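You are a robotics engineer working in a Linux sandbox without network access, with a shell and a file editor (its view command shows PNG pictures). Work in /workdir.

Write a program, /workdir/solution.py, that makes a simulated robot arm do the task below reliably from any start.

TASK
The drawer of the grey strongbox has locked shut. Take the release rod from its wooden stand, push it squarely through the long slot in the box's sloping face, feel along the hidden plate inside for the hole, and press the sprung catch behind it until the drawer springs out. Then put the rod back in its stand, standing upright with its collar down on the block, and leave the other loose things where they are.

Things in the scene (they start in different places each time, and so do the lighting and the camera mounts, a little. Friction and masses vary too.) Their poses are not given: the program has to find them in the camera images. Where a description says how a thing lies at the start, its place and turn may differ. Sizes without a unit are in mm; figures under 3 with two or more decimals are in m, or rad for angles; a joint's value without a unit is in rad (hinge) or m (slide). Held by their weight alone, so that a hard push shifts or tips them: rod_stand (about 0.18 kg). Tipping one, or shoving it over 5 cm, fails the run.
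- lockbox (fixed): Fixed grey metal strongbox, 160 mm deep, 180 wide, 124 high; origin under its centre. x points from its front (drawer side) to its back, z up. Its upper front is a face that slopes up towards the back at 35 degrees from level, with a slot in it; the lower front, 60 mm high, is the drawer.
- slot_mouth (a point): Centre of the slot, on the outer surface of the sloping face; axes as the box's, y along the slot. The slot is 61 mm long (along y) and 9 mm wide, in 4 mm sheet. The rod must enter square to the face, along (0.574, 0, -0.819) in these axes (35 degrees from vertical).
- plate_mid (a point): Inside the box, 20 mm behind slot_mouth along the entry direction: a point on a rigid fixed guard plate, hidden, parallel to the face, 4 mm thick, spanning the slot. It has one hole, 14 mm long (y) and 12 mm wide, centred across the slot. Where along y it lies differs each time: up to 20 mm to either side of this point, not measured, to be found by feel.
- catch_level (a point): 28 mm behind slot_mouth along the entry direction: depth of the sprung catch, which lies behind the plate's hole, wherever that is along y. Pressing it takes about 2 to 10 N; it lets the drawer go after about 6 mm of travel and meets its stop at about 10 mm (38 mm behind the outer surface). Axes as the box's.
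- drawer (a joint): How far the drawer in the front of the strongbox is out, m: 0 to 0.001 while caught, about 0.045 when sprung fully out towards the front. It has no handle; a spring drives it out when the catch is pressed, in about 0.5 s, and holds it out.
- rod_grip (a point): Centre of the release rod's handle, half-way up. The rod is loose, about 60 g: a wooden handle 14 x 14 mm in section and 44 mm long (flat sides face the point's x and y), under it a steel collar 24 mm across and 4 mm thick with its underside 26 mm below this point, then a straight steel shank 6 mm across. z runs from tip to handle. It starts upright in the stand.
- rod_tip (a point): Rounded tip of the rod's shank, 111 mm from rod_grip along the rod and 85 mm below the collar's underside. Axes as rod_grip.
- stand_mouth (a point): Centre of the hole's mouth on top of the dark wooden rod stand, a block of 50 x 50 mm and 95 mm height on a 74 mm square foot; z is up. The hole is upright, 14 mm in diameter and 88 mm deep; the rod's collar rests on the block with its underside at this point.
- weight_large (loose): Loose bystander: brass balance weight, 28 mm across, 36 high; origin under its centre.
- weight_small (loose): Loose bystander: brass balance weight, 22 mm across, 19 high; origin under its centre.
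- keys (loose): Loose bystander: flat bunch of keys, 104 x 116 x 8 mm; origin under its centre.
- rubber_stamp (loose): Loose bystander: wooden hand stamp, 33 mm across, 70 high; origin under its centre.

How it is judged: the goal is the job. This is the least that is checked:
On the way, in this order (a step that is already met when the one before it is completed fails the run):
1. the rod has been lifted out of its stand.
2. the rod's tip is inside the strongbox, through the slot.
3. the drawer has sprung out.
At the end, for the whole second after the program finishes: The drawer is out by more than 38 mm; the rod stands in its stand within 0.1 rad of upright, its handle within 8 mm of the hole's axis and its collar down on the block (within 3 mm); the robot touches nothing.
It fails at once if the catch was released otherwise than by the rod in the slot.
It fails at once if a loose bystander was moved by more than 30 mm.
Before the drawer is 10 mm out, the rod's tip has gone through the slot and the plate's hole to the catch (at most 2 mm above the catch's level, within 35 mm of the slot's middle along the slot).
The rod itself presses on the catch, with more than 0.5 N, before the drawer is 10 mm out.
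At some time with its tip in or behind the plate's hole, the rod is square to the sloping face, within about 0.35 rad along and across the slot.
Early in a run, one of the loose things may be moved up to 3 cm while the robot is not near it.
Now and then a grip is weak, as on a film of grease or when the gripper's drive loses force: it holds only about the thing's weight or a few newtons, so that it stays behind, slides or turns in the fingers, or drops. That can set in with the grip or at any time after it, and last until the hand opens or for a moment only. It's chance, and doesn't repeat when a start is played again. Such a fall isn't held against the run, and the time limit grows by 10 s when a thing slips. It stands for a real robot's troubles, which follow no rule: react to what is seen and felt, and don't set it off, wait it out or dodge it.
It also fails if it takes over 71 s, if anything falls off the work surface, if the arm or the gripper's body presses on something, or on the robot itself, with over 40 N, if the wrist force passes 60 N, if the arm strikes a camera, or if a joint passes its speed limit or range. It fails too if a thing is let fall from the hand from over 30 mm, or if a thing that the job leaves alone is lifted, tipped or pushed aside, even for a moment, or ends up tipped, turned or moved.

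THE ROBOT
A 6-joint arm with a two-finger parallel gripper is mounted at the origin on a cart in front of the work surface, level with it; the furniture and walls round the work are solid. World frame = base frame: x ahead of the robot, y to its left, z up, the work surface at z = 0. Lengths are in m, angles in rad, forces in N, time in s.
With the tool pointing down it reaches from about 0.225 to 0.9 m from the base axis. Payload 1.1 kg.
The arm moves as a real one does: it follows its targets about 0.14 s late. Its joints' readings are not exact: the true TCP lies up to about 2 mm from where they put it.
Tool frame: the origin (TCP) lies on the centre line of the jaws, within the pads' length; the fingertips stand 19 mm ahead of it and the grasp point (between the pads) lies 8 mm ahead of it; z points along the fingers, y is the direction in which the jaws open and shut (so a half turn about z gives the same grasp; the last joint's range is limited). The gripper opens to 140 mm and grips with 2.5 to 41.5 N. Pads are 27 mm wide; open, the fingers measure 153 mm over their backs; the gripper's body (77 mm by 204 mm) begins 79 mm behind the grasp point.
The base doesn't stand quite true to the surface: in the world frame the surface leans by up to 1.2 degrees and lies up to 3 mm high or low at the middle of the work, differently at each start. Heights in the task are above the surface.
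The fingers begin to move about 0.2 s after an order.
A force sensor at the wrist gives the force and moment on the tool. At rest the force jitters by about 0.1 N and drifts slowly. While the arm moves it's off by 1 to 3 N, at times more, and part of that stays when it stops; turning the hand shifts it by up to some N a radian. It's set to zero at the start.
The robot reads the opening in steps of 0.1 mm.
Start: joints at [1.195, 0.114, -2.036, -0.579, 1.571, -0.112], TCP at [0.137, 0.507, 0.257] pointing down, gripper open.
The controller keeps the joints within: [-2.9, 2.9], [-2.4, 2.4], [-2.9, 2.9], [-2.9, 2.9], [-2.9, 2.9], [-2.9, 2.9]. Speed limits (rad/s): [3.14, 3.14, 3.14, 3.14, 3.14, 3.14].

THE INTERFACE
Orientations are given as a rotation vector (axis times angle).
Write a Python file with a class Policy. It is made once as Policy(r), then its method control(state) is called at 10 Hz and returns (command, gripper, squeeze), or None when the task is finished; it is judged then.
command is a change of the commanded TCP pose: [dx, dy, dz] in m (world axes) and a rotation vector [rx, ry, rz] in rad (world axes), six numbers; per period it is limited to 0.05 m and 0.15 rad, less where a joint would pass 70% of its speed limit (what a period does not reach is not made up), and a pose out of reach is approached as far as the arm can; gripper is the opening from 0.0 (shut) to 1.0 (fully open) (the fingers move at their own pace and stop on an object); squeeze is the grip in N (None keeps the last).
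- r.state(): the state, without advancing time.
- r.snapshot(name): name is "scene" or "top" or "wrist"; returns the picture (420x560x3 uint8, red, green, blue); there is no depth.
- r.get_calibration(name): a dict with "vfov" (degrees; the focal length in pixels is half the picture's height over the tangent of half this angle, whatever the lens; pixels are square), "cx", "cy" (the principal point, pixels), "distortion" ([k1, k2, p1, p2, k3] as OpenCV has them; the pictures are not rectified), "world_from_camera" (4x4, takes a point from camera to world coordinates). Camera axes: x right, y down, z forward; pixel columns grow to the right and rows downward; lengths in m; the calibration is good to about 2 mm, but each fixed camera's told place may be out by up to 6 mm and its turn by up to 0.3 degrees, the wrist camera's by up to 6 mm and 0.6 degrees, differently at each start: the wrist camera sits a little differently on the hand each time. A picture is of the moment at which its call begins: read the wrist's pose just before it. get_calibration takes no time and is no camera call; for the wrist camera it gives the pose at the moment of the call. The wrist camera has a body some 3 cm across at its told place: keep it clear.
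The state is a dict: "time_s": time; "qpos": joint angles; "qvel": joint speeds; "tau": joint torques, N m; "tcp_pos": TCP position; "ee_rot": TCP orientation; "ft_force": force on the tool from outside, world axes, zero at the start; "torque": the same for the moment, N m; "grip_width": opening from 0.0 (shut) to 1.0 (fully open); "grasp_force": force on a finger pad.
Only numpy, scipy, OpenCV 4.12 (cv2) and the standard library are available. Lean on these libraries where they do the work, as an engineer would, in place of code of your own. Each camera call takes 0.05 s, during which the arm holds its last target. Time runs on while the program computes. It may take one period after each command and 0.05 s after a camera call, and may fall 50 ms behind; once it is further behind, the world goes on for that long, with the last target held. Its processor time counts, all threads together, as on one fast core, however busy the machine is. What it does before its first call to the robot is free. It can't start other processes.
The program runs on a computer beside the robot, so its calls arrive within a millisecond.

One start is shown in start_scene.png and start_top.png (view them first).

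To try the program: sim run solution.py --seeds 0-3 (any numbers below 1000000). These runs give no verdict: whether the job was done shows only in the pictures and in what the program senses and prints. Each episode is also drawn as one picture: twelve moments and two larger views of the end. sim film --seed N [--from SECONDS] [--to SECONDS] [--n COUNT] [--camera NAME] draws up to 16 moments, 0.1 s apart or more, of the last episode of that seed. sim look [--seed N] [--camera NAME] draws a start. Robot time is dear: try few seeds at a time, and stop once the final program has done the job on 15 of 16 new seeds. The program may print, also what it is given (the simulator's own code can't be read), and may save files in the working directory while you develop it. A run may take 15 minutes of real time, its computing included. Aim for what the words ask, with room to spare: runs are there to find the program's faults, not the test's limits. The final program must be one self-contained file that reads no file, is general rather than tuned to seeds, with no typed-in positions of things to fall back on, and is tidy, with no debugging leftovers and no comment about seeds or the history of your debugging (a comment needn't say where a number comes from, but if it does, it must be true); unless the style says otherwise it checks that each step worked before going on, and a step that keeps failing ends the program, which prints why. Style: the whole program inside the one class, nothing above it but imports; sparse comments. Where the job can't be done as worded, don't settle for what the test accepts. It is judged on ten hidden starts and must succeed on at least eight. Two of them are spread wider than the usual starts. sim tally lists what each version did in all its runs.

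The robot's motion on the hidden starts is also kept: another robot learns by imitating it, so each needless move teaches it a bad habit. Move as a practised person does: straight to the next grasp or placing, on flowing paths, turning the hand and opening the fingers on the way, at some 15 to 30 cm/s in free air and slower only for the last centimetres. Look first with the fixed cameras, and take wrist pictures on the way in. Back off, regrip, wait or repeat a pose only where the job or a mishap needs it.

View /workdir/start_scene.png

View /workdir/start_top.png

```bash
cd /workdir; ls -la; sim --help; sim run --help; sim look --help; sim film --help; nproc; python3 -V
```

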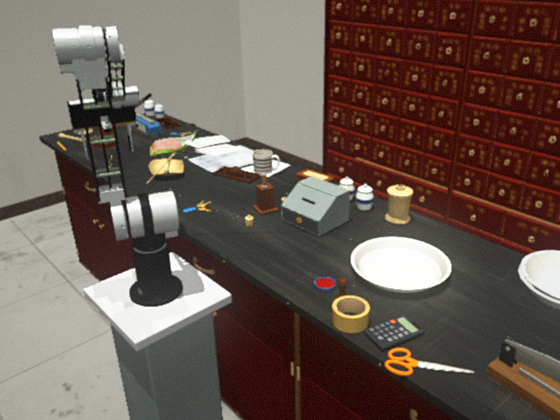

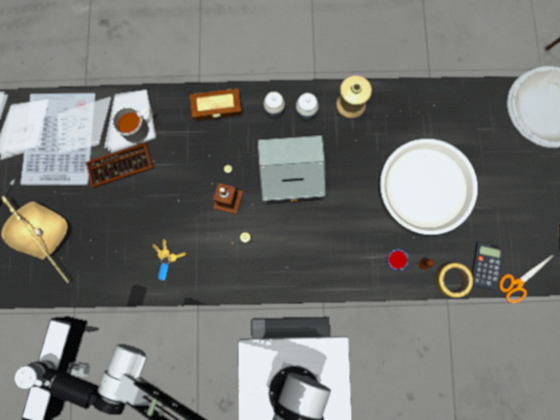

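```text
total 756
drwxr-xr-x  3 agent agent   4096 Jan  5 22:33 .
drwxr-xr-x 23 root  root    4096 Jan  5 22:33 ..
drwxr-xr-x  2 agent agent   4096 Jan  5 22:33 pics
-rw-r--r--  1 agent agent 426841 Jan  1  1970 start_scene.png
-rw-r--r--  1 agent agent 331187 Jan  1  1970 start_top.png
usage: sim [-h] {run,look,film,tally} ...

positional arguments:
  {run,look,film,tally}

options:
  -h, --help            show this help message and exit
usage: sim run [-h] [--seeds SEEDS] [--film] program

positional arguments:
  program

options:
  -h, --help     show this help message and exit
  --seeds SEEDS
  --film
usage: sim look [-h] [--seed SEED] [--camera CAMERA]

options:
  -h, --help       show this help message and exit
  --seed SEED
  --camera CAMERA
usage: sim film [-h] [--seed SEED] [--from START] [--to STOP] [--n N]
                [--camera CAMERA]

options:
  -h, --help       show this help message and exit
  --seed SEED
  --from START
  --to STOP
  --n N
  --camera CAMERA
4
Python 3.13.15
```

```bash
cd /workdir; for s in 0 1 2; do time sim look --seed $s; done; sim look --seed 0 --camera wrist; sim look --seed 0 --camera top; ls -la pics; python3 -c "import cv2,scipy,numpy;print(cv2.__version__,scipy.__version__,numpy.__version__); import matplotlib"
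```

```text
picture: /workdir/pics/look_1.png
picture: /workdir/pics/look_2.png
picture: /workdir/pics/look_3.png
picture: /workdir/pics/look_4.png
picture: /workdir/pics/look_5.png
total 1824
drwxr-xr-x 2 agent agent   4096 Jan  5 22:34 .
drwxr-xr-x 3 agent agent   4096 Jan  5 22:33 ..
-rw-r--r-- 1 agent agent 417729 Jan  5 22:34 look_1.png
-rw-r--r-- 1 agent agent 429878 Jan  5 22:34 look_2.png
-rw-r--r-- 1 agent agent 427118 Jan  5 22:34 look_3.png
-rw-r--r-- 1 agent agent 248939 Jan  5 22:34 look_4.png
-rw-r--r-- 1 agent agent 329354 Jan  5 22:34 look_5.png
4.12.0 1.16.1 2.3.5

real	0m4.094s
user	0m0.021s
sys	0m0.007s

real	0m2.186s
user	0m0.023s
sys	0m0.004s

real	0m2.289s
user	0m0.015s
sys	0m0.011s
Traceback (most recent call last):
  File "<string>", line 1, in <module>
    import cv2,scipy,numpy;print(cv2.__version__,scipy.__version__,numpy.__version__); import matplotlib
                                                                                       ^^^^^^^^^^^^^^^^^
ModuleNotFoundError: No module named 'matplotlib'
```

```bash
cd /workdir; mkdir -p d; cat > probe0.py <<'E'
import numpy as np, cv2, pickle, os, glob
class Policy:
    def __init__(s,r):
        s.r=r
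        n=len(glob.glob('/workdir/d/s_*.pkl'))
        d={'state':r.state()}
        for c in ['top','scene','wrist']:
            d[c]=(r.get_calibration(c),r.snapshot(c))
        import hashlib
        h=hashlib.md5(d['top'][1].tobytes()).hexdigest()[:6]
        pickle.dump(d,open(f'd/s_{h}.pkl','wb'))
        print('HASH',h, os.getcwd())
        if n==0:
            print(d['state'])
            for c in ['top','scene','wrist']: print(c,d[c][0])
    def control(s,st): return None
E
sim run probe0.py --seeds 0-11; ls d
```

View /workdir/pics/look_4.png

```text
seed 0: ran (1.45 s)
  peaks (forces smoothed over 0.04 s; joint_speed as a share of its limit): {'wrist_N': 0.02, 'joint_speed': 0.0}
  printed:
    HASH bfb6ec /workdir
    {'time_s': 0.0, 'qpos': array([ 1.19499717,  0.11381464, -2.03696549, -0.57776019,  1.57080455,
           -0.11201155]), 'qvel': array([ 0.00051983, -0.00051001, -0.00099618, -0.00072138, -0.00081481,
           -0.00015948]), 'tau': array([  0.02573399, -14.65204232,  10.17488595,  -2.20128385,
            -0.01792528,   0.02516363]), 'tcp_pos': array([0.13661887, 0.50615399, 0.25672468]), 'ee_rot': array([ 2.49338754,  1.9093084 , -0.00299872]), 'ft_force': array([0., 0., 0.]), 'torque': array([-7.06731205e-05, -9.94393384e-04,  6.01518899e-04]), 'grasp_force': 0.0, 'grip_width': 1.0000716127184188}
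    top {'vfov': 48.385483486156204, 'cx': 284.15522128477863, 'cy': 217.55602206813145, 'distortion': array([-0.0473257,  0.       ,  0.       ,  0.       ,  0.       ]), 'world_from_camera': array([[ 2.58194027e-03, -9.82715525e-01,  1.85104107e-01,
             2.75387548e-01],
           [-9.99958690e-01, -9.24025746e-04,  9.04236641e-03,
             3.64755712e-02],
           [-8.71503290e-03, -1.85119807e-01, -9.82677315e-01,
             1.39165231e+00],
           [ 0.00000000e+00,  0.00000000e+00,  0.00000000e+00,
             1.00000000e+00]])}
    scene {'vfov': 43.798664447795716, 'cx': 285.9549321166228, 'cy': 206.32837735770565, 'distortion': array([0.02087968, 0.        , 0.        , 0.        , 0.        ]), 'world_from_camera': array([[ 0.76352434, -0.30370931,  0.56990459, -0.51785485],
           [-0.64470467, -0.30760246,  0.69981184, -1.22434116],
           [-0.03723532, -0.90174352, -0.43066477,  0.86501356],
           [ 0.        ,  0.        ,  0.        ,  1.        ]])}
    wrist {'vfov': 65.65887948201916, 'cx': 275.161943055544, 'cy': 211.26147733307732, 'distortion': array([-0.05623261,  0.        ,  0.        ,  0.        ,  0.        ]), 'world_from_camera': array([[ 9.65427962e-01, -2.49557013e-01, -7.53003754e-02,
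             1.67635427e-01],
           [-2.60669995e-01, -9.24332487e-01, -2.78676527e-01,
             5.84043468e-01],
           [-5.69015151e-05,  2.88670660e-01, -9.57428455e-01,
             4.10465185e-01],
           [ 0.00000000e+00,  0.00000000e+00,  0.00000000e+00,
             1.00000000e+00]])}
seed 1: ran (1.45 s)
  peaks (forces smoothed over 0.04 s; joint_speed as a share of its limit): {'wrist_N': 0.02, 'joint_speed': 0.0}
  printed:
    HASH 6a9380 /workdir
    {'time_s': 0.0, 'qpos': array([ 1.19501415,  0.11382023, -2.03698582, -0.57776232,  1.57081367,
           -0.11199729]), 'qvel': array([-0.00031483,  0.00010122, -0.00097928, -0.00070123,  0.00128384,
            0.00079196]), 'tau': array([ -0.15860615, -14.45331166,  10.31356844,  -2.2069242 ,
             0.04186513,   0.05835013]), 'tcp_pos': array([0.1366055 , 0.50614951, 0.2567125 ]), 'ee_rot': array([ 2.49338136,  1.90930902, -0.0030381 ]), 'ft_force': array([0., 0., 0.]), 'torque': array([0.01152559, 0.00768328, 0.00434297]), 'grasp_force': 0.0, 'grip_width': 1.0000716127184188}
    top {'vfov': 48.385483486156204, 'cx': 284.15522128477863, 'cy': 217.55602206813145, 'distortion': array([-0.0473257,  0.       ,  0.       ,  0.       ,  0.       ]), 'world_from_camera': array([[-0.01899735, -0.98926179,  0.14491453,  0.2976357 ],
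           [-0.99980659,  0.01805907, -0.00778755,  0.04279366],
           [ 0.00508691, -0.14503444, -0.98941353,  1.38783328],
           [ 0.        ,  0.        ,  0.        ,  1.        ]])}
    scene {'vfov': 43.798664447795716, 'cx': 285.9549321166228, 'cy': 206.32837735770565, 'distortion': array([0.02087968, 0.        , 0.        , 0.        , 0.        ]), 'world_from_camera': array([[ 0.76855105, -0.29682666,  0.56676558, -0.48728412],
           [-0.63960441, -0.3352149 ,  0.69176381, -1.19528094],
           [-0.01534567, -0.89416157, -0.4474814 ,  0.89642086],
           [ 0.        ,  0.        ,  0.        ,  1.        ]])}
    wrist {'vfov': 65.65887948201916, 'cx': 275.161943055544, 'cy': 211.26147733307732, 'distortion': array([-0.05623261,  0.        ,  0.        ,  0.        ,  0.        ]), 'world_from_camera': array([[ 9.65431070e-01, -2.49542271e-01, -7.53093942e-02,
             1.67627174e-01],
           [-2.60658484e-01, -9.24331829e-01, -2.78689477e-01,
             5.84042273e-01],
           [-6.60652687e-05,  2.88685512e-01, -9.57423977e-01,
             4.10461412e-01],
           [ 0.00000000e+00,  0.00000000e+00,  0.00000000e+00,
             1.00000000e+00]])}
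seed 2: ran (1.45 s)
  peaks (forces smoothed over 0.04 s; joint_speed as a share of its limit): {'wrist_N': 0.03, 'joint_speed': 0.0}
  printed:
    HASH 8bd3f6 /workdir
    {'time_s': 0.0, 'qpos': array([ 1.19500737,  0.11448693, -2.03696139, -0.5777633 ,  1.57079853,
           -0.11199301]), 'qvel': array([-0.00033599, -0.00069033,  0.00147616,  0.00054365,  0.00091543,
           -0.00065844]), 'tau': array([ 7.14947294e-02, -1.29342670e+01,  1.01397654e+01, -2.19783844e+00,
           -9.89604066e-03, -4.52145436e-02]), 'tcp_pos': array([0.13661851, 0.50616405, 0.25637683]), 'ee_rot': array([ 2.49311843,  1.90908583, -0.00388831]), 'ft_force': array([0., 0., 0.]), 'torque': array([-0.00017693,  0.00167442,  0.00126267]), 'grasp_force': 0.0, 'grip_width': 1.0000716127184188}
    top {'vfov': 48.385483486156204, 'cx': 284.15522128477863, 'cy': 217.55602206813145, 'distortion': array([-0.0473257,  0.       ,  0.       ,  0.       ,  0.       ]), 'world_from_camera': array([[-0.02895298, -0.98245045,  0.18426298,  0.25598353],
           [-0.99933823,  0.03251057,  0.01631474,  0.01415246],
           [-0.02201892, -0.18366868, -0.98274157,  1.4115577 ],
           [ 0.        ,  0.        ,  0.        ,  1.        ]])}
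    scene {'vfov': 43.798664447795716, 'cx': 285.9549321166228, 'cy': 206.32837735770565, 'distortion': array([0.02087968, 0.        , 0.        , 0.        , 0.        ]), 'world_from_camera': array([[ 0.7717261 , -0.27516059,  0.57334586, -0.5258997 ],
           [-0.63594921, -0.33003809,  0.69759836, -1.22705857],
           [-0.00272561, -0.9029737 , -0.42968717,  0.86287309],
           [ 0.        ,  0.        ,  0.        ,  1.        ]])}
    wrist {'vfov': 65.65887948201916, 'cx': 275.161943055544, 'cy': 211.26147733307732, 'distortion': array([-0.05623261,  0.        ,  0.        ,  0.        ,  0.        ]), 'world_from_camera': array([[ 9.65427281e-01, -2.49489080e-01, -7.55338586e-02,
             1.67686205e-01],
           [-2.60672492e-01, -9.24152330e-01, -2.79271055e-01,
             5.84140987e-01],
           [-1.29712883e-04,  2.89305494e-01, -9.57236812e-01,
             4.10073970e-01],
           [ 0.00000000e+00,  0.00000000e+00,  0.00000000e+00,
             1.00000000e+00]])}
seed 3: ran (1.45 s)
  peaks (forces smoothed over 0.04 s; joint_speed as a share of its limit): {'wrist_N': 0.02, 'joint_speed': 0.0}
  printed:
    HASH 9757f6 /workdir
    {'time_s': 0.0, 'qpos': array([ 1.1949883 ,  0.11448488, -2.03696764, -0.5777628 ,  1.57079898,
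           -0.11200061]), 'qvel': array([-6.71657356e-04,  6.40542120e-04,  1.33348503e-05,  7.41093971e-04,
           -1.52497887e-04, -9.60334114e-04]), 'tau': array([ 2.45795245e-01, -1.30018200e+01,  1.01341829e+01, -2.12799187e+00,
            3.64990171e-02, -8.69553126e-03]), 'tcp_pos': array([0.13662706, 0.5061589 , 0.25637488]), 'ee_rot': array([ 2.49312777,  1.90907033, -0.00389502]), 'ft_force': array([0., 0., 0.]), 'torque': array([-0.00907345,  0.00142115,  0.00691692]), 'grasp_force': 0.0, 'grip_width': 1.0000716127184188}
    top {'vfov': 48.385483486156204, 'cx': 284.15522128477863, 'cy': 217.55602206813145, 'distortion': array([-0.0473257,  0.       ,  0.       ,  0.       ,  0.       ]), 'world_from_camera': array([[-0.01218084, -0.98211915,  0.18786592,  0.24831902],
           [-0.99986719,  0.01399761,  0.0083469 ,  0.02523773],
           [-0.01082733, -0.18773929, -0.98215922,  1.40080573],
           [ 0.        ,  0.        ,  0.        ,  1.        ]])}
    scene {'vfov': 43.798664447795716, 'cx': 285.9549321166228, 'cy': 206.32837735770565, 'distortion': array([0.02087968, 0.        , 0.        , 0.        , 0.        ]), 'world_from_camera': array([[ 0.78340751, -0.23745952,  0.57435673, -0.53060725],
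           [-0.62045719, -0.35253615,  0.70053633, -1.2082907 ],
           [ 0.03613249, -0.90516918, -0.42351293,  0.85880576],
           [ 0.        ,  0.        ,  0.        ,  1.        ]])}
    wrist {'vfov': 65.65887948201916, 'cx': 275.161943055544, 'cy': 211.26147733307732, 'distortion': array([-0.05623261,  0.        ,  0.        ,  0.        ,  0.        ]), 'world_from_camera': array([[ 9.65423862e-01, -2.49504582e-01, -7.55263529e-02,
             1.67689524e-01],
           [-2.60685160e-01, -9.24147450e-01, -2.79275380e-01,
             5.84142602e-01],
           [-1.16999610e-04,  2.89307715e-01, -9.57236142e-01,
             4.10062760e-01],
           [ 0.00000000e+00,  0.00000000e+00,  0.00000000e+00,
             1.00000000e+00]])}
seed 4: ran (1.45 s)
  peaks (forces smoothed over 0.04 s; joint_speed as a share of its limit): {'wrist_N': 0.02, 'joint_speed': 0.0}
  printed:
    HASH 65438f /workdir
seed 5: ran (1.45 s)
  peaks (forces smoothed over 0.04 s; joint_speed as a share of its limit): {'wrist_N': 0.02, 'joint_speed': 0.0}
  printed:
    HASH dab005 /workdir
seed 6: ran (1.45 s)
  peaks (forces smoothed over 0.04 s; joint_speed as a share of its limit): {'wrist_N': 0.02, 'joint_speed': 0.0}
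  printed:
    HASH 4972e3 /workdir
seed 7: ran (1.45 s)
  peaks (forces smoothed over 0.04 s; joint_speed as a share of its limit): {'wrist_N': 0.02, 'joint_speed': 0.0}
  printed:
    HASH 86cb17 /workdir
seed 8: ran (1.45 s)
  peaks (forces smoothed over 0.04 s; joint_speed as a share of its limit): {'wrist_N': 0.01, 'joint_speed': 0.0}
  printed:
    HASH 93c9ba /workdir
seed 9: ran (1.45 s)
  peaks (forces smoothed over 0.04 s; joint_speed as a share of its limit): {'wrist_N': 0.02, 'joint_speed': 0.0}
  printed:
    HASH 3886eb /workdir
seed 10: ran (1.45 s)
  peaks (forces smoothed over 0.04 s; joint_speed as a share of its limit): {'wrist_N': 0.02, 'joint_speed': 0.0}
  printed:
    HASH c98bdc /workdir
seed 11: ran (1.45 s)
  peaks (forces smoothed over 0.04 s; joint_speed as a share of its limit): {'wrist_N': 0.02, 'joint_speed': 0.0}
  printed:
    HASH 2686d1 /workdir
12 run
s_2686d1.pkl
s_3886eb.pkl
s_4972e3.pkl
s_65438f.pkl
s_6a9380.pkl
s_86cb17.pkl
s_8bd3f6.pkl
s_93c9ba.pkl
s_9757f6.pkl
s_bfb6ec.pkl
s_c98bdc.pkl
s_dab005.pkl
```

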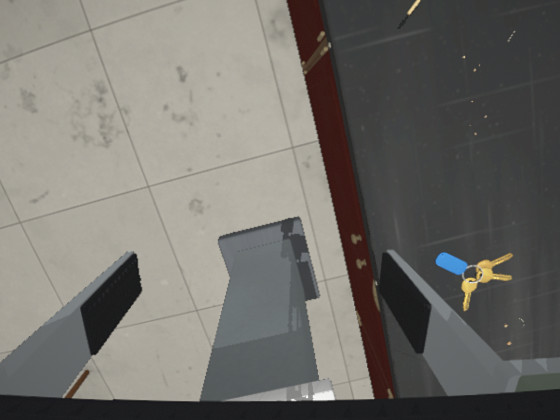

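```bash
cd /workdir; i=0; for h in bfb6ec 6a9380 8bd3f6 9757f6 65438f dab005 4972e3 86cb17 93c9ba 3886eb c98bdc 2686d1; do mv d/s_$h.pkl d/start$i.pkl; i=$((i+1)); done
cat > m.py <<'E'
import pickle,cv2,numpy as np
D=[pickle.load(open(f'd/start{i}.pkl','rb')) for i in range(12)]
def grid(ims,n): return np.vstack([np.hstack(ims[i:i+n]) for i in range(0,len(ims),n)])
cv2.imwrite('pics/a.png',grid([cv2.resize(d['top'][1][60:320,120:440,::-1],None,fx=1.6,fy=1.6,interpolation=cv2.INTER_CUBIC) for d in D],4))
cv2.imwrite('pics/b.png',grid([cv2.resize(d['scene'][1][110:310,180:440,::-1],None,fx=2,fy=2,interpolation=cv2.INTER_CUBIC) for d in D],4))
from scipy.spatial.transform import Rotation as R
d=D[0];T=np.eye(4);T[:3,:3]=R.from_rotvec(d['state']['ee_rot']).as_matrix();T[:3,3]=d['state']['tcp_pos']
np.set_printoptions(precision=4,suppress=True)
print(T);print(np.linalg.inv(T)@d['wrist'][0]['world_from_camera'])
E
python3 m.py
```

View /workdir/pics/a.png

View /workdir/pics/b.png

```text
[[ 0.2607  0.9654 -0.0008  0.1366]
 [ 0.9654 -0.2607 -0.0021  0.5062]
 [-0.0022 -0.0003 -1.      0.2567]
 [ 0.      0.      0.      1.    ]]
[[ 0.0001 -0.9581 -0.2866  0.0829]
 [ 1.      0.      0.0002  0.0096]
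 [-0.0002 -0.2866  0.9581 -0.1539]
 [ 0.      0.      0.      1.    ]]
```

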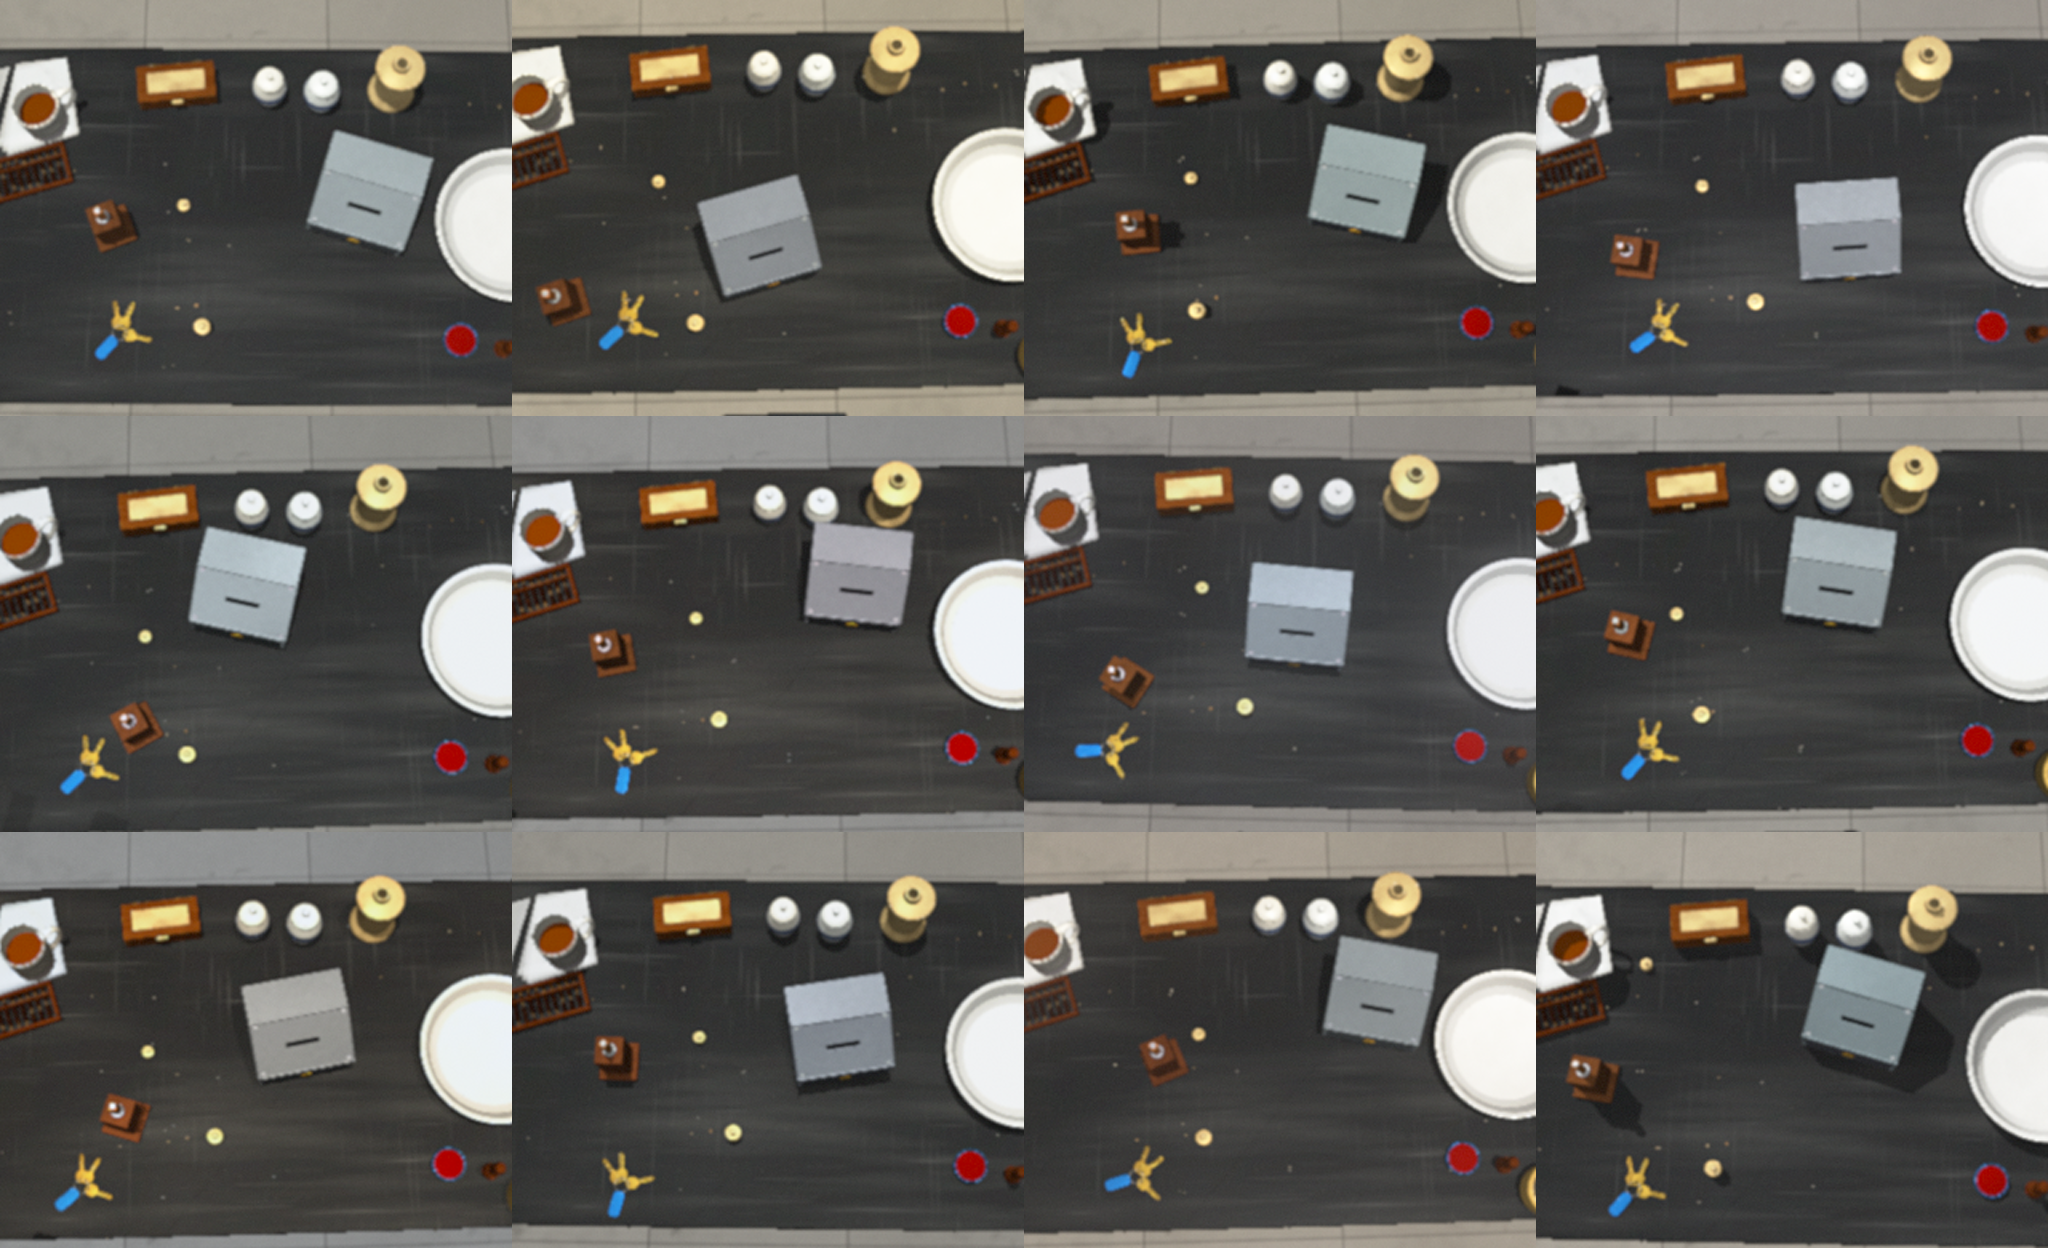

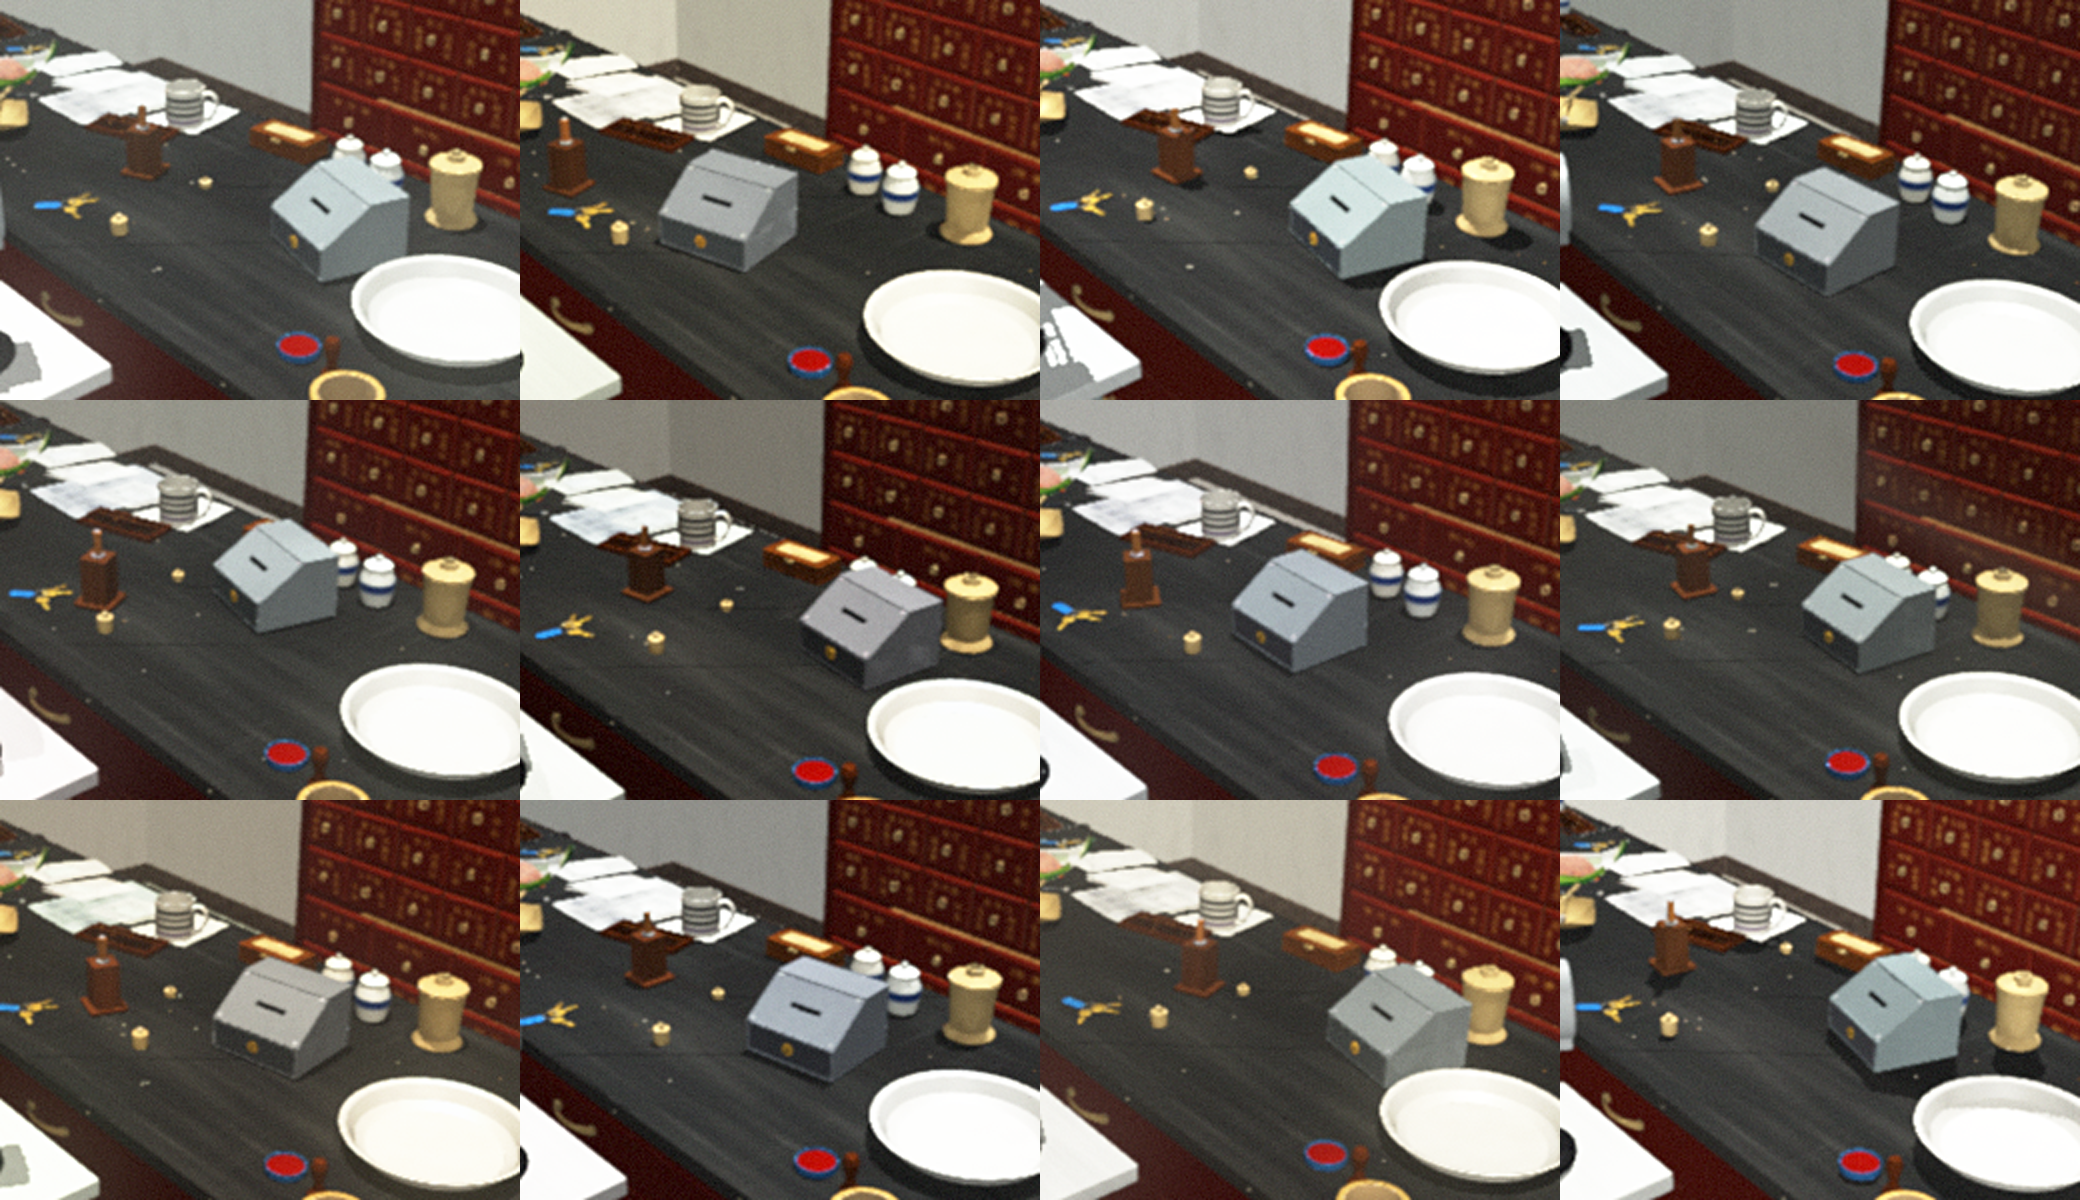

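```bash
cd /workdir; cat > m.py <<'E'
import pickle,cv2,numpy as np
D=[pickle.load(open(f'd/start{i}.pkl','rb')) for i in range(12)]
def grid(ims,n): return np.vstack([np.hstack(ims[i:i+n]) for i in range(0,len(ims),n)])
cv2.imwrite('pics/a.png',grid([d['wrist'][1][200:,:,::-1] for d in D],3))
cv2.imwrite('pics/b.png',grid([cv2.resize(d['wrist'][1][220:400,40:500,::-1],None,fx=4,fy=4,interpolation=cv2.INTER_CUBIC) for d in D[:2]],1))
E
python3 m.py
```

View /workdir/pics/a.png

View /workdir/pics/b.png

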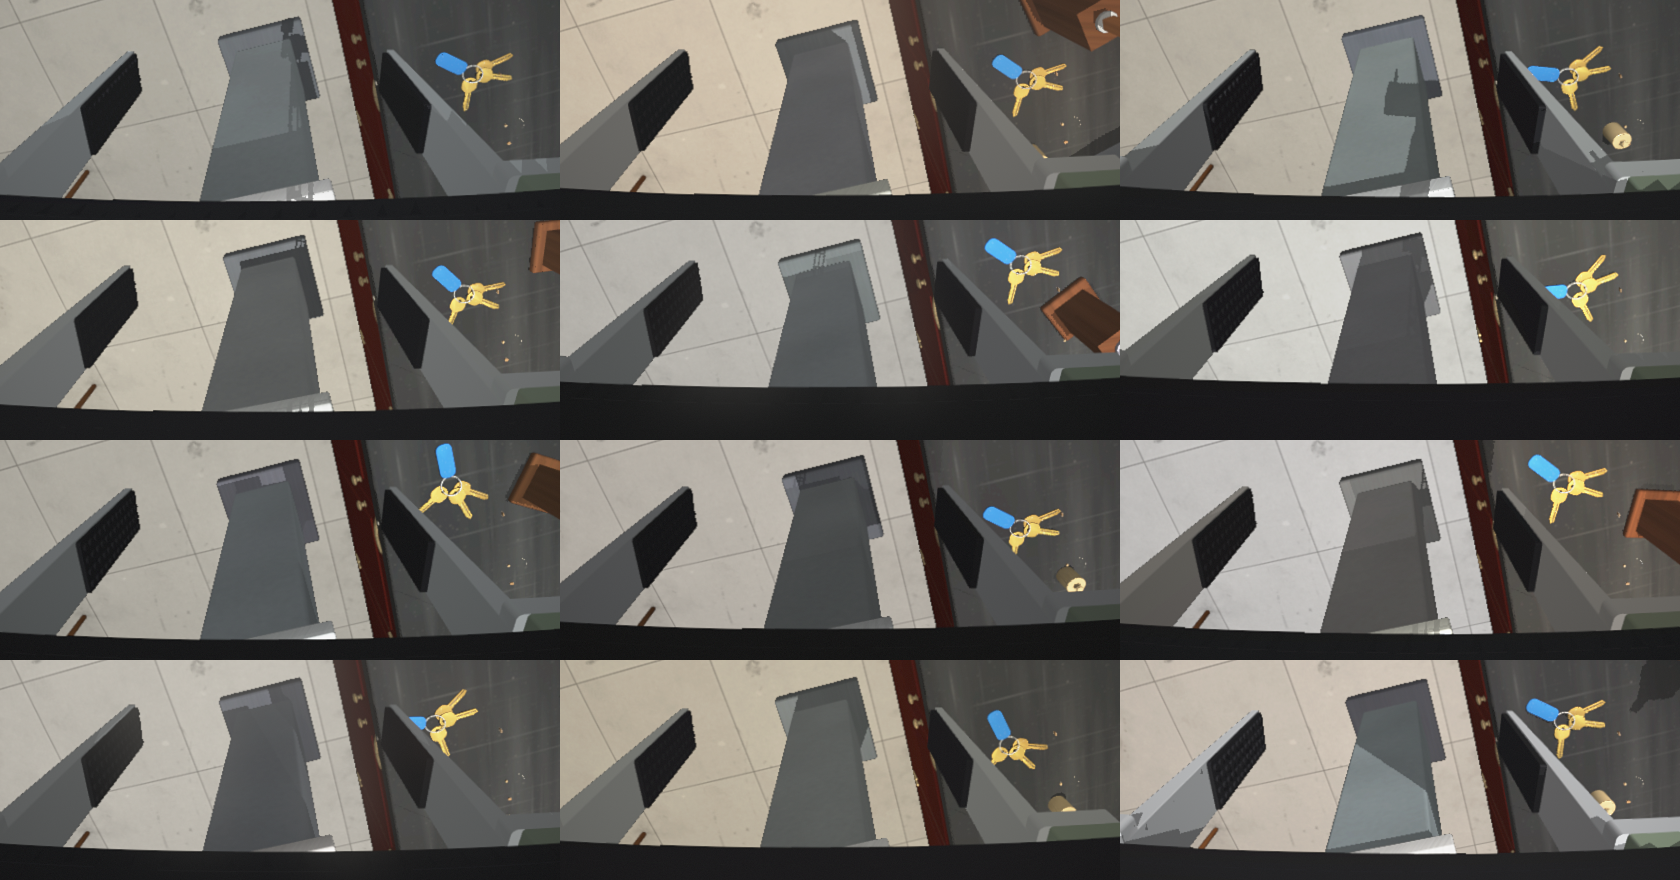

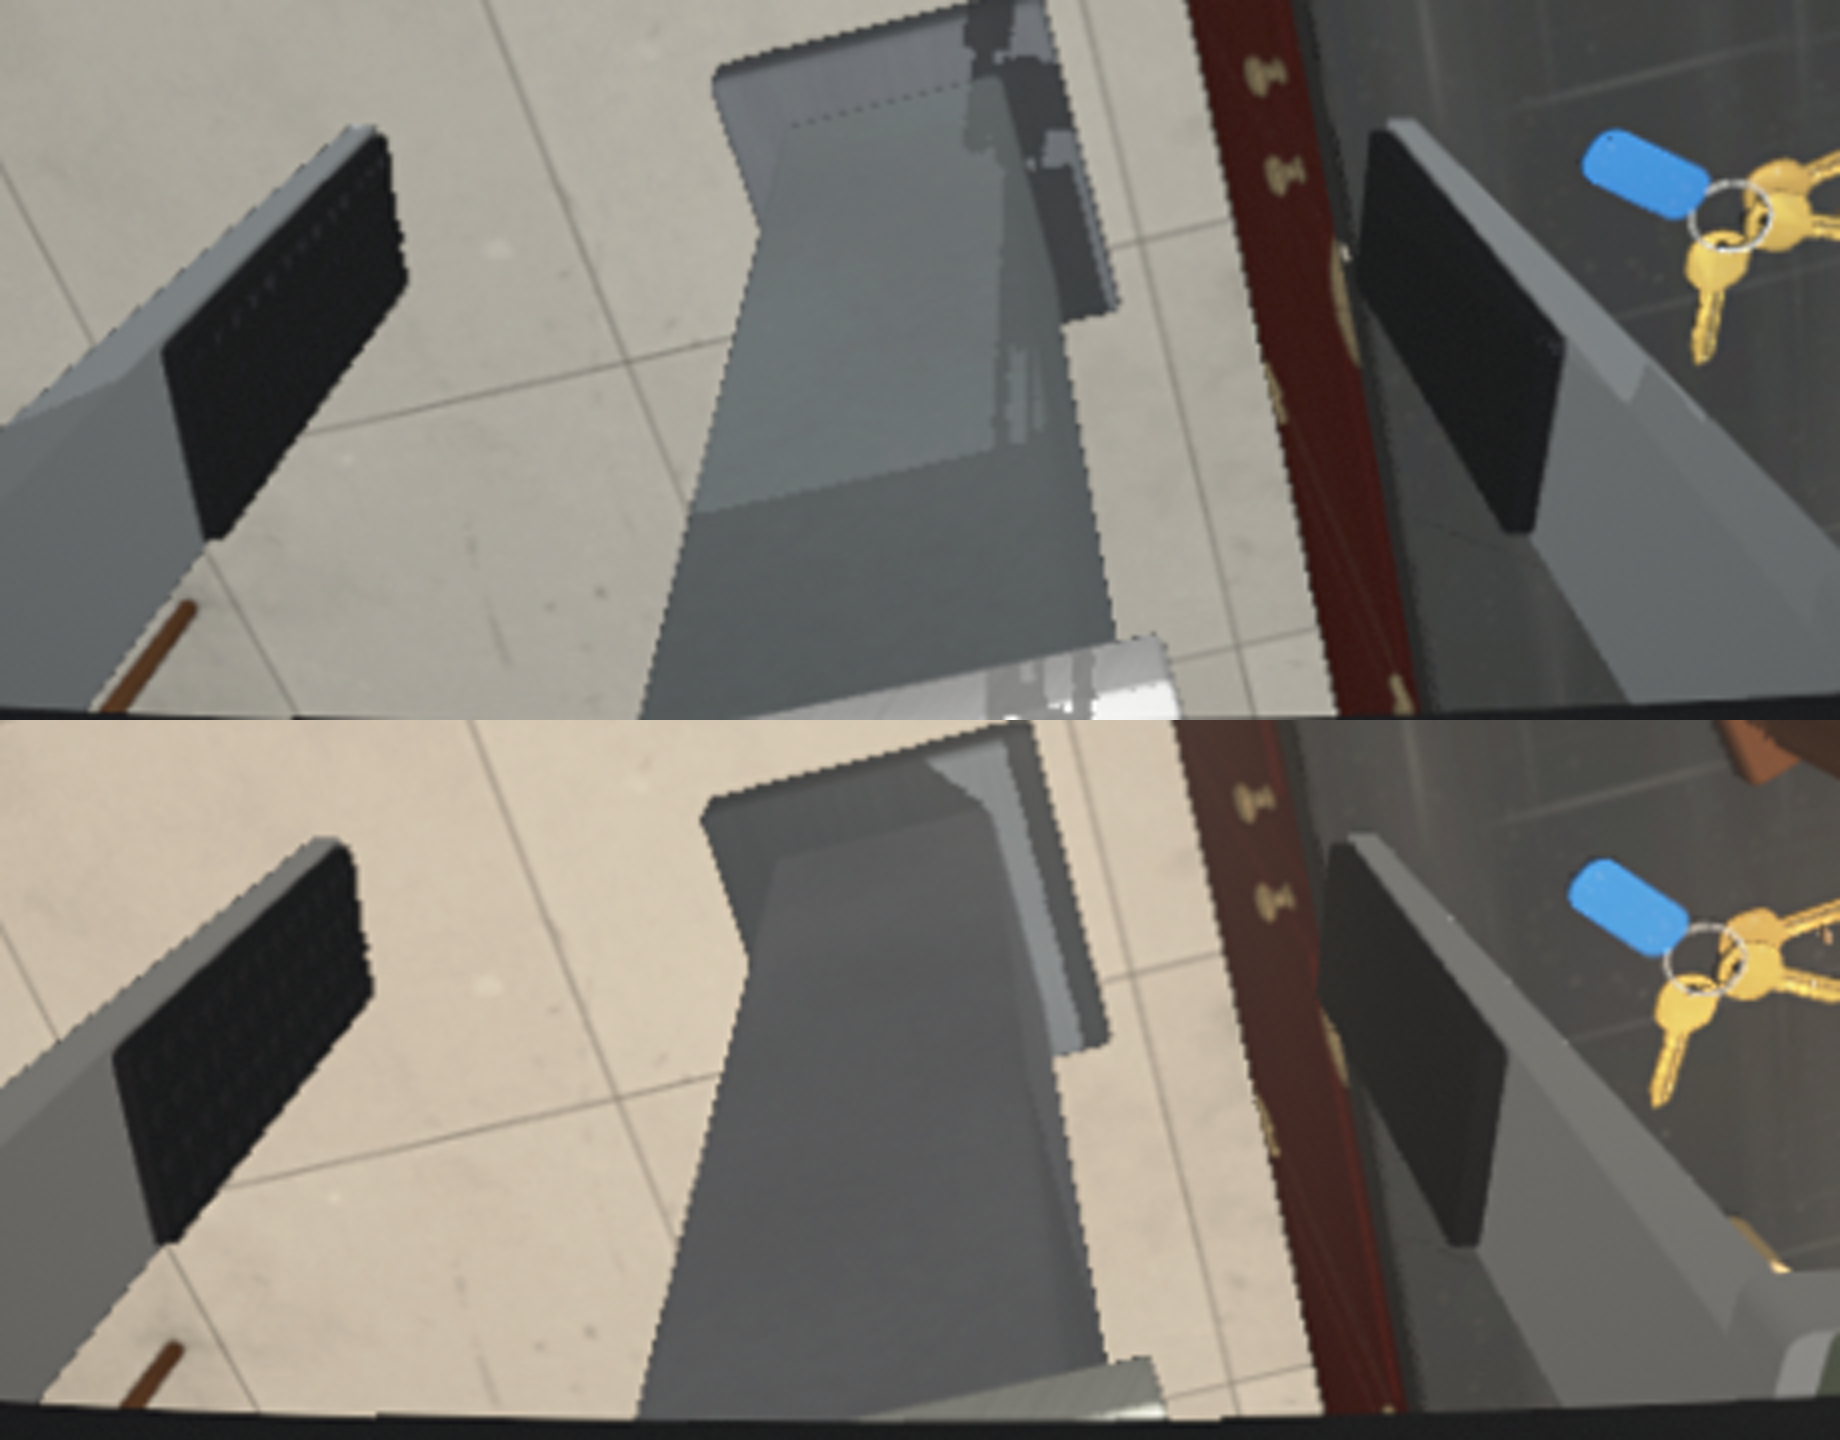

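```bash
cd /workdir; cat > base.py <<'E'
import cv2
import numpy as np
from scipy.spatial.transform import Rotation as Rot

class Base:
    @staticmethod
    def pose(p=(0,0,0), rotvec=(0,0,0)):
        T=np.eye(4); T[:3,:3]=cv2.Rodrigues(np.array(rotvec,float))[0]; T[:3,3]=p; return T
    @staticmethod
    def apply(T,P): return np.asarray(P)@T[:3,:3].T+T[:3,3]
    @staticmethod
    def make_view(cal,img,hand=None):
        f=img.shape[0]/2/np.tan(np.radians(cal['vfov'])/2)
        return dict(img=img.astype(np.float32),K=np.array([[f,0,cal['cx']],[0,f,cal['cy']],[0,0,1]]),dist=np.array(cal['distortion']),T=np.array(cal['world_from_camera']),hand=hand)
    @staticmethod
    def project(v,P,T=None):
        T=v['T'] if T is None else T
        c=(np.asarray(P)-T[:3,3])@T[:3,:3]
        x=c[...,:2]/np.maximum(c[...,2:],1e-3)
        r2=np.minimum((x*x).sum(-1,keepdims=True),2.)
        k=v['dist']
        return x*(1+r2*(k[0]+r2*(k[1]+r2*k[4])))*v['K'][0,0]+v['K'][:2,2]
    @staticmethod
    def on_plane(v,uv,z):
        x=cv2.undistortPoints(np.array(uv,float).reshape(-1,1,2),v['K'],v['dist'])[:,0]
        d=np.c_[x,np.ones(len(x))]@v['T'][:3,:3].T
        return v['T'][:3,3]+d*((z-v['T'][2,3])/d[:,2:])
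    @staticmethod
    def sample(img,uv):
        return cv2.remap(img,uv.astype(np.float32),None,cv2.INTER_LINEAR,borderMode=cv2.BORDER_REPLICATE)
    @staticmethod
    def wood(img):
        r,g,b=cv2.split(cv2.GaussianBlur(img,(3,3),0))
        return ((r>1.22*g+3)&(g>0.85*b-3)&(r<3.5*g+20)).astype(np.float32)
    def spot_stand(s,top,scene):
        step=.004
        X,Y=np.meshgrid(np.arange(.2,.9,step),np.arange(-.7,.7,step),indexing='ij')
        def level(v,im,z): return s.sample(im,s.project(v,np.dstack([X,Y,X*0+z])))
        def ring(im,a,b):
            n=int(b/step); d=np.hypot(*np.mgrid[-n:n+1,-n:n+1])*step
            k=((d>=a)&(d<=b)).astype(np.float32)
            return cv2.filter2D(im,-1,k/k.sum())
        w=s.wood(top['img'])
        sc=(ring(level(top,w,.095),.016,.024)+ring(level(top,w,.008),.024,.035)-2*ring(level(top,w,.03),.062,.08)
            +ring(level(top,np.clip(top['img'][...,2]/60-.7,0,1),.1),0,.01)+ring(level(scene,s.wood(scene['img']),.05),0,.016))
        i=np.unravel_index(sc.argmax(),sc.shape)
        s2=sc.copy(); s2[np.hypot(X-X[i],Y-Y[i])<.06]=0; j=np.unravel_index(s2.argmax(),sc.shape)
        s.dbg=(sc[i],s2[j],X[j],Y[j])
        return np.array([X[i],Y[i]])
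    def spot_slot(s,top):
        g=top['img'].mean(2)
        cl=cv2.morphologyEx(g,cv2.MORPH_CLOSE,np.ones((9,9)))
        n,lab,st,_=cv2.connectedComponentsWithStats(((g<.65*cl)&(cl-g>20)).astype(np.uint8))
        u,w=np.meshgrid(np.arange(-.026,.0261,.002),np.arange(-.07,.0701,.002))
        tpl=cv2.GaussianBlur(((abs(u)>.004)|(abs(w)>.0305)).astype(np.float32),(0,0),1.3)
        best=[]
        for i in np.flatnonzero((st[:,4]>20)&(st[:,4]<200)):
            x,y,a,b=st[i,:4]
            P=s.on_plane(top,np.argwhere(lab[y:y+b,x:x+a]==i)[:,::-1]+[x,y],.092)
            c=P.mean(0); d=np.linalg.svd(P[:,:2]-c[:2],full_matrices=False)[2][1]
            d=d*np.sign(d@c[:2]); yaw=np.arctan2(d[1],d[0])
            patch=s.sample(g,s.project(top,s.apply(s.pose(c,(0,0,yaw)),np.dstack([u,w,u*.7]))))
            best.append((np.corrcoef(patch.ravel(),tpl.ravel())[0,1],c,yaw))
        best.sort(key=lambda b:-b[0])
        s.dbg=[b[0] for b in best[:2]]
        return best[0][1:]
E
cat > m.py <<'E'
import pickle,cv2,numpy as np,time
from base import *
np.set_printoptions(precision=3,suppress=True)
B=Base()
for i in range(12):
    d=pickle.load(open(f'd/start{i}.pkl','rb'))
    top=B.make_view(*d['top']);sc=B.make_view(*d['scene'])
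    t=time.process_time()
    print(i,B.spot_stand(top,sc),np.array(B.dbg),B.spot_slot(top),np.array(B.dbg),time.process_time()-t)
E
python3 m.py
```

```text
0 [0.58  0.336] [3.445 2.669 0.832 0.168] (array([ 0.601, -0.133,  0.092]), np.float64(-0.29497209576813493)) [0.946 0.615] 0.189163976
1 [0.416 0.412] [3.513 2.512 0.812 0.26 ] (array([0.486, 0.049, 0.092]), np.float64(0.2627673583159391)) [0.948 0.677] 0.05055685100000007
2 [0.56 0.32] [3.481 2.586 0.836 0.168] (array([ 0.598, -0.104,  0.092]), np.float64(-0.2539419087692981)) [0.961 0.67 ] 0.04250908200000003
3 [0.504 0.344] [3.521 2.443 0.828 0.164] (array([ 0.508, -0.055,  0.092]), np.float64(0.050351045535510446)) [0.943 0.604] 0.051145049000000053
4 [0.44  0.264] [ 3.741  2.156  0.24  -0.652] (array([0.646, 0.062, 0.092]), np.float64(-0.2609103168590104)) [0.948 0.642] 0.03966342899999997
5 [0.556 0.336] [3.553 2.28  0.816 0.252] (array([ 0.651, -0.12 ,  0.092]), np.float64(-0.14374889047941544)) [0.951 0.644] 0.04079059000000007
6 [0.48  0.332] [3.557 2.5   0.828 0.164] (array([0.565, 0.013, 0.092]), np.float64(-0.07222464963247606)) [0.955 0.545] 0.04582318400000007
7 [0.572 0.324] [3.452 2.389 0.828 0.176] (array([ 0.637, -0.055,  0.092]), np.float64(-0.16530842783156932)) [0.955 0.664] 0.039102371999999885
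8 [0.472 0.288] [3.645 2.52  0.816 0.252] (array([ 0.59 , -0.046,  0.092]), np.float64(0.1698026805896698)) [0.954 0.608] 0.04451657600000014
9 [0.572 0.348] [3.451 2.25  0.832 0.168] (array([ 0.587, -0.069,  0.092]), np.float64(0.15507594905662458)) [0.954 0.537] 0.049013557000000096
10 [0.572 0.248] [3.673 2.57  0.828 0.172] (array([ 0.642, -0.153,  0.092]), np.float64(-0.20889823364274152)) [0.954 0.633] 0.03899615199999995
11 [0.532 0.416] [3.488 2.439 0.828 0.256] (array([ 0.635, -0.061,  0.092]), np.float64(-0.2739598198425208)) [0.935 0.589] 0.05123274000000011
```

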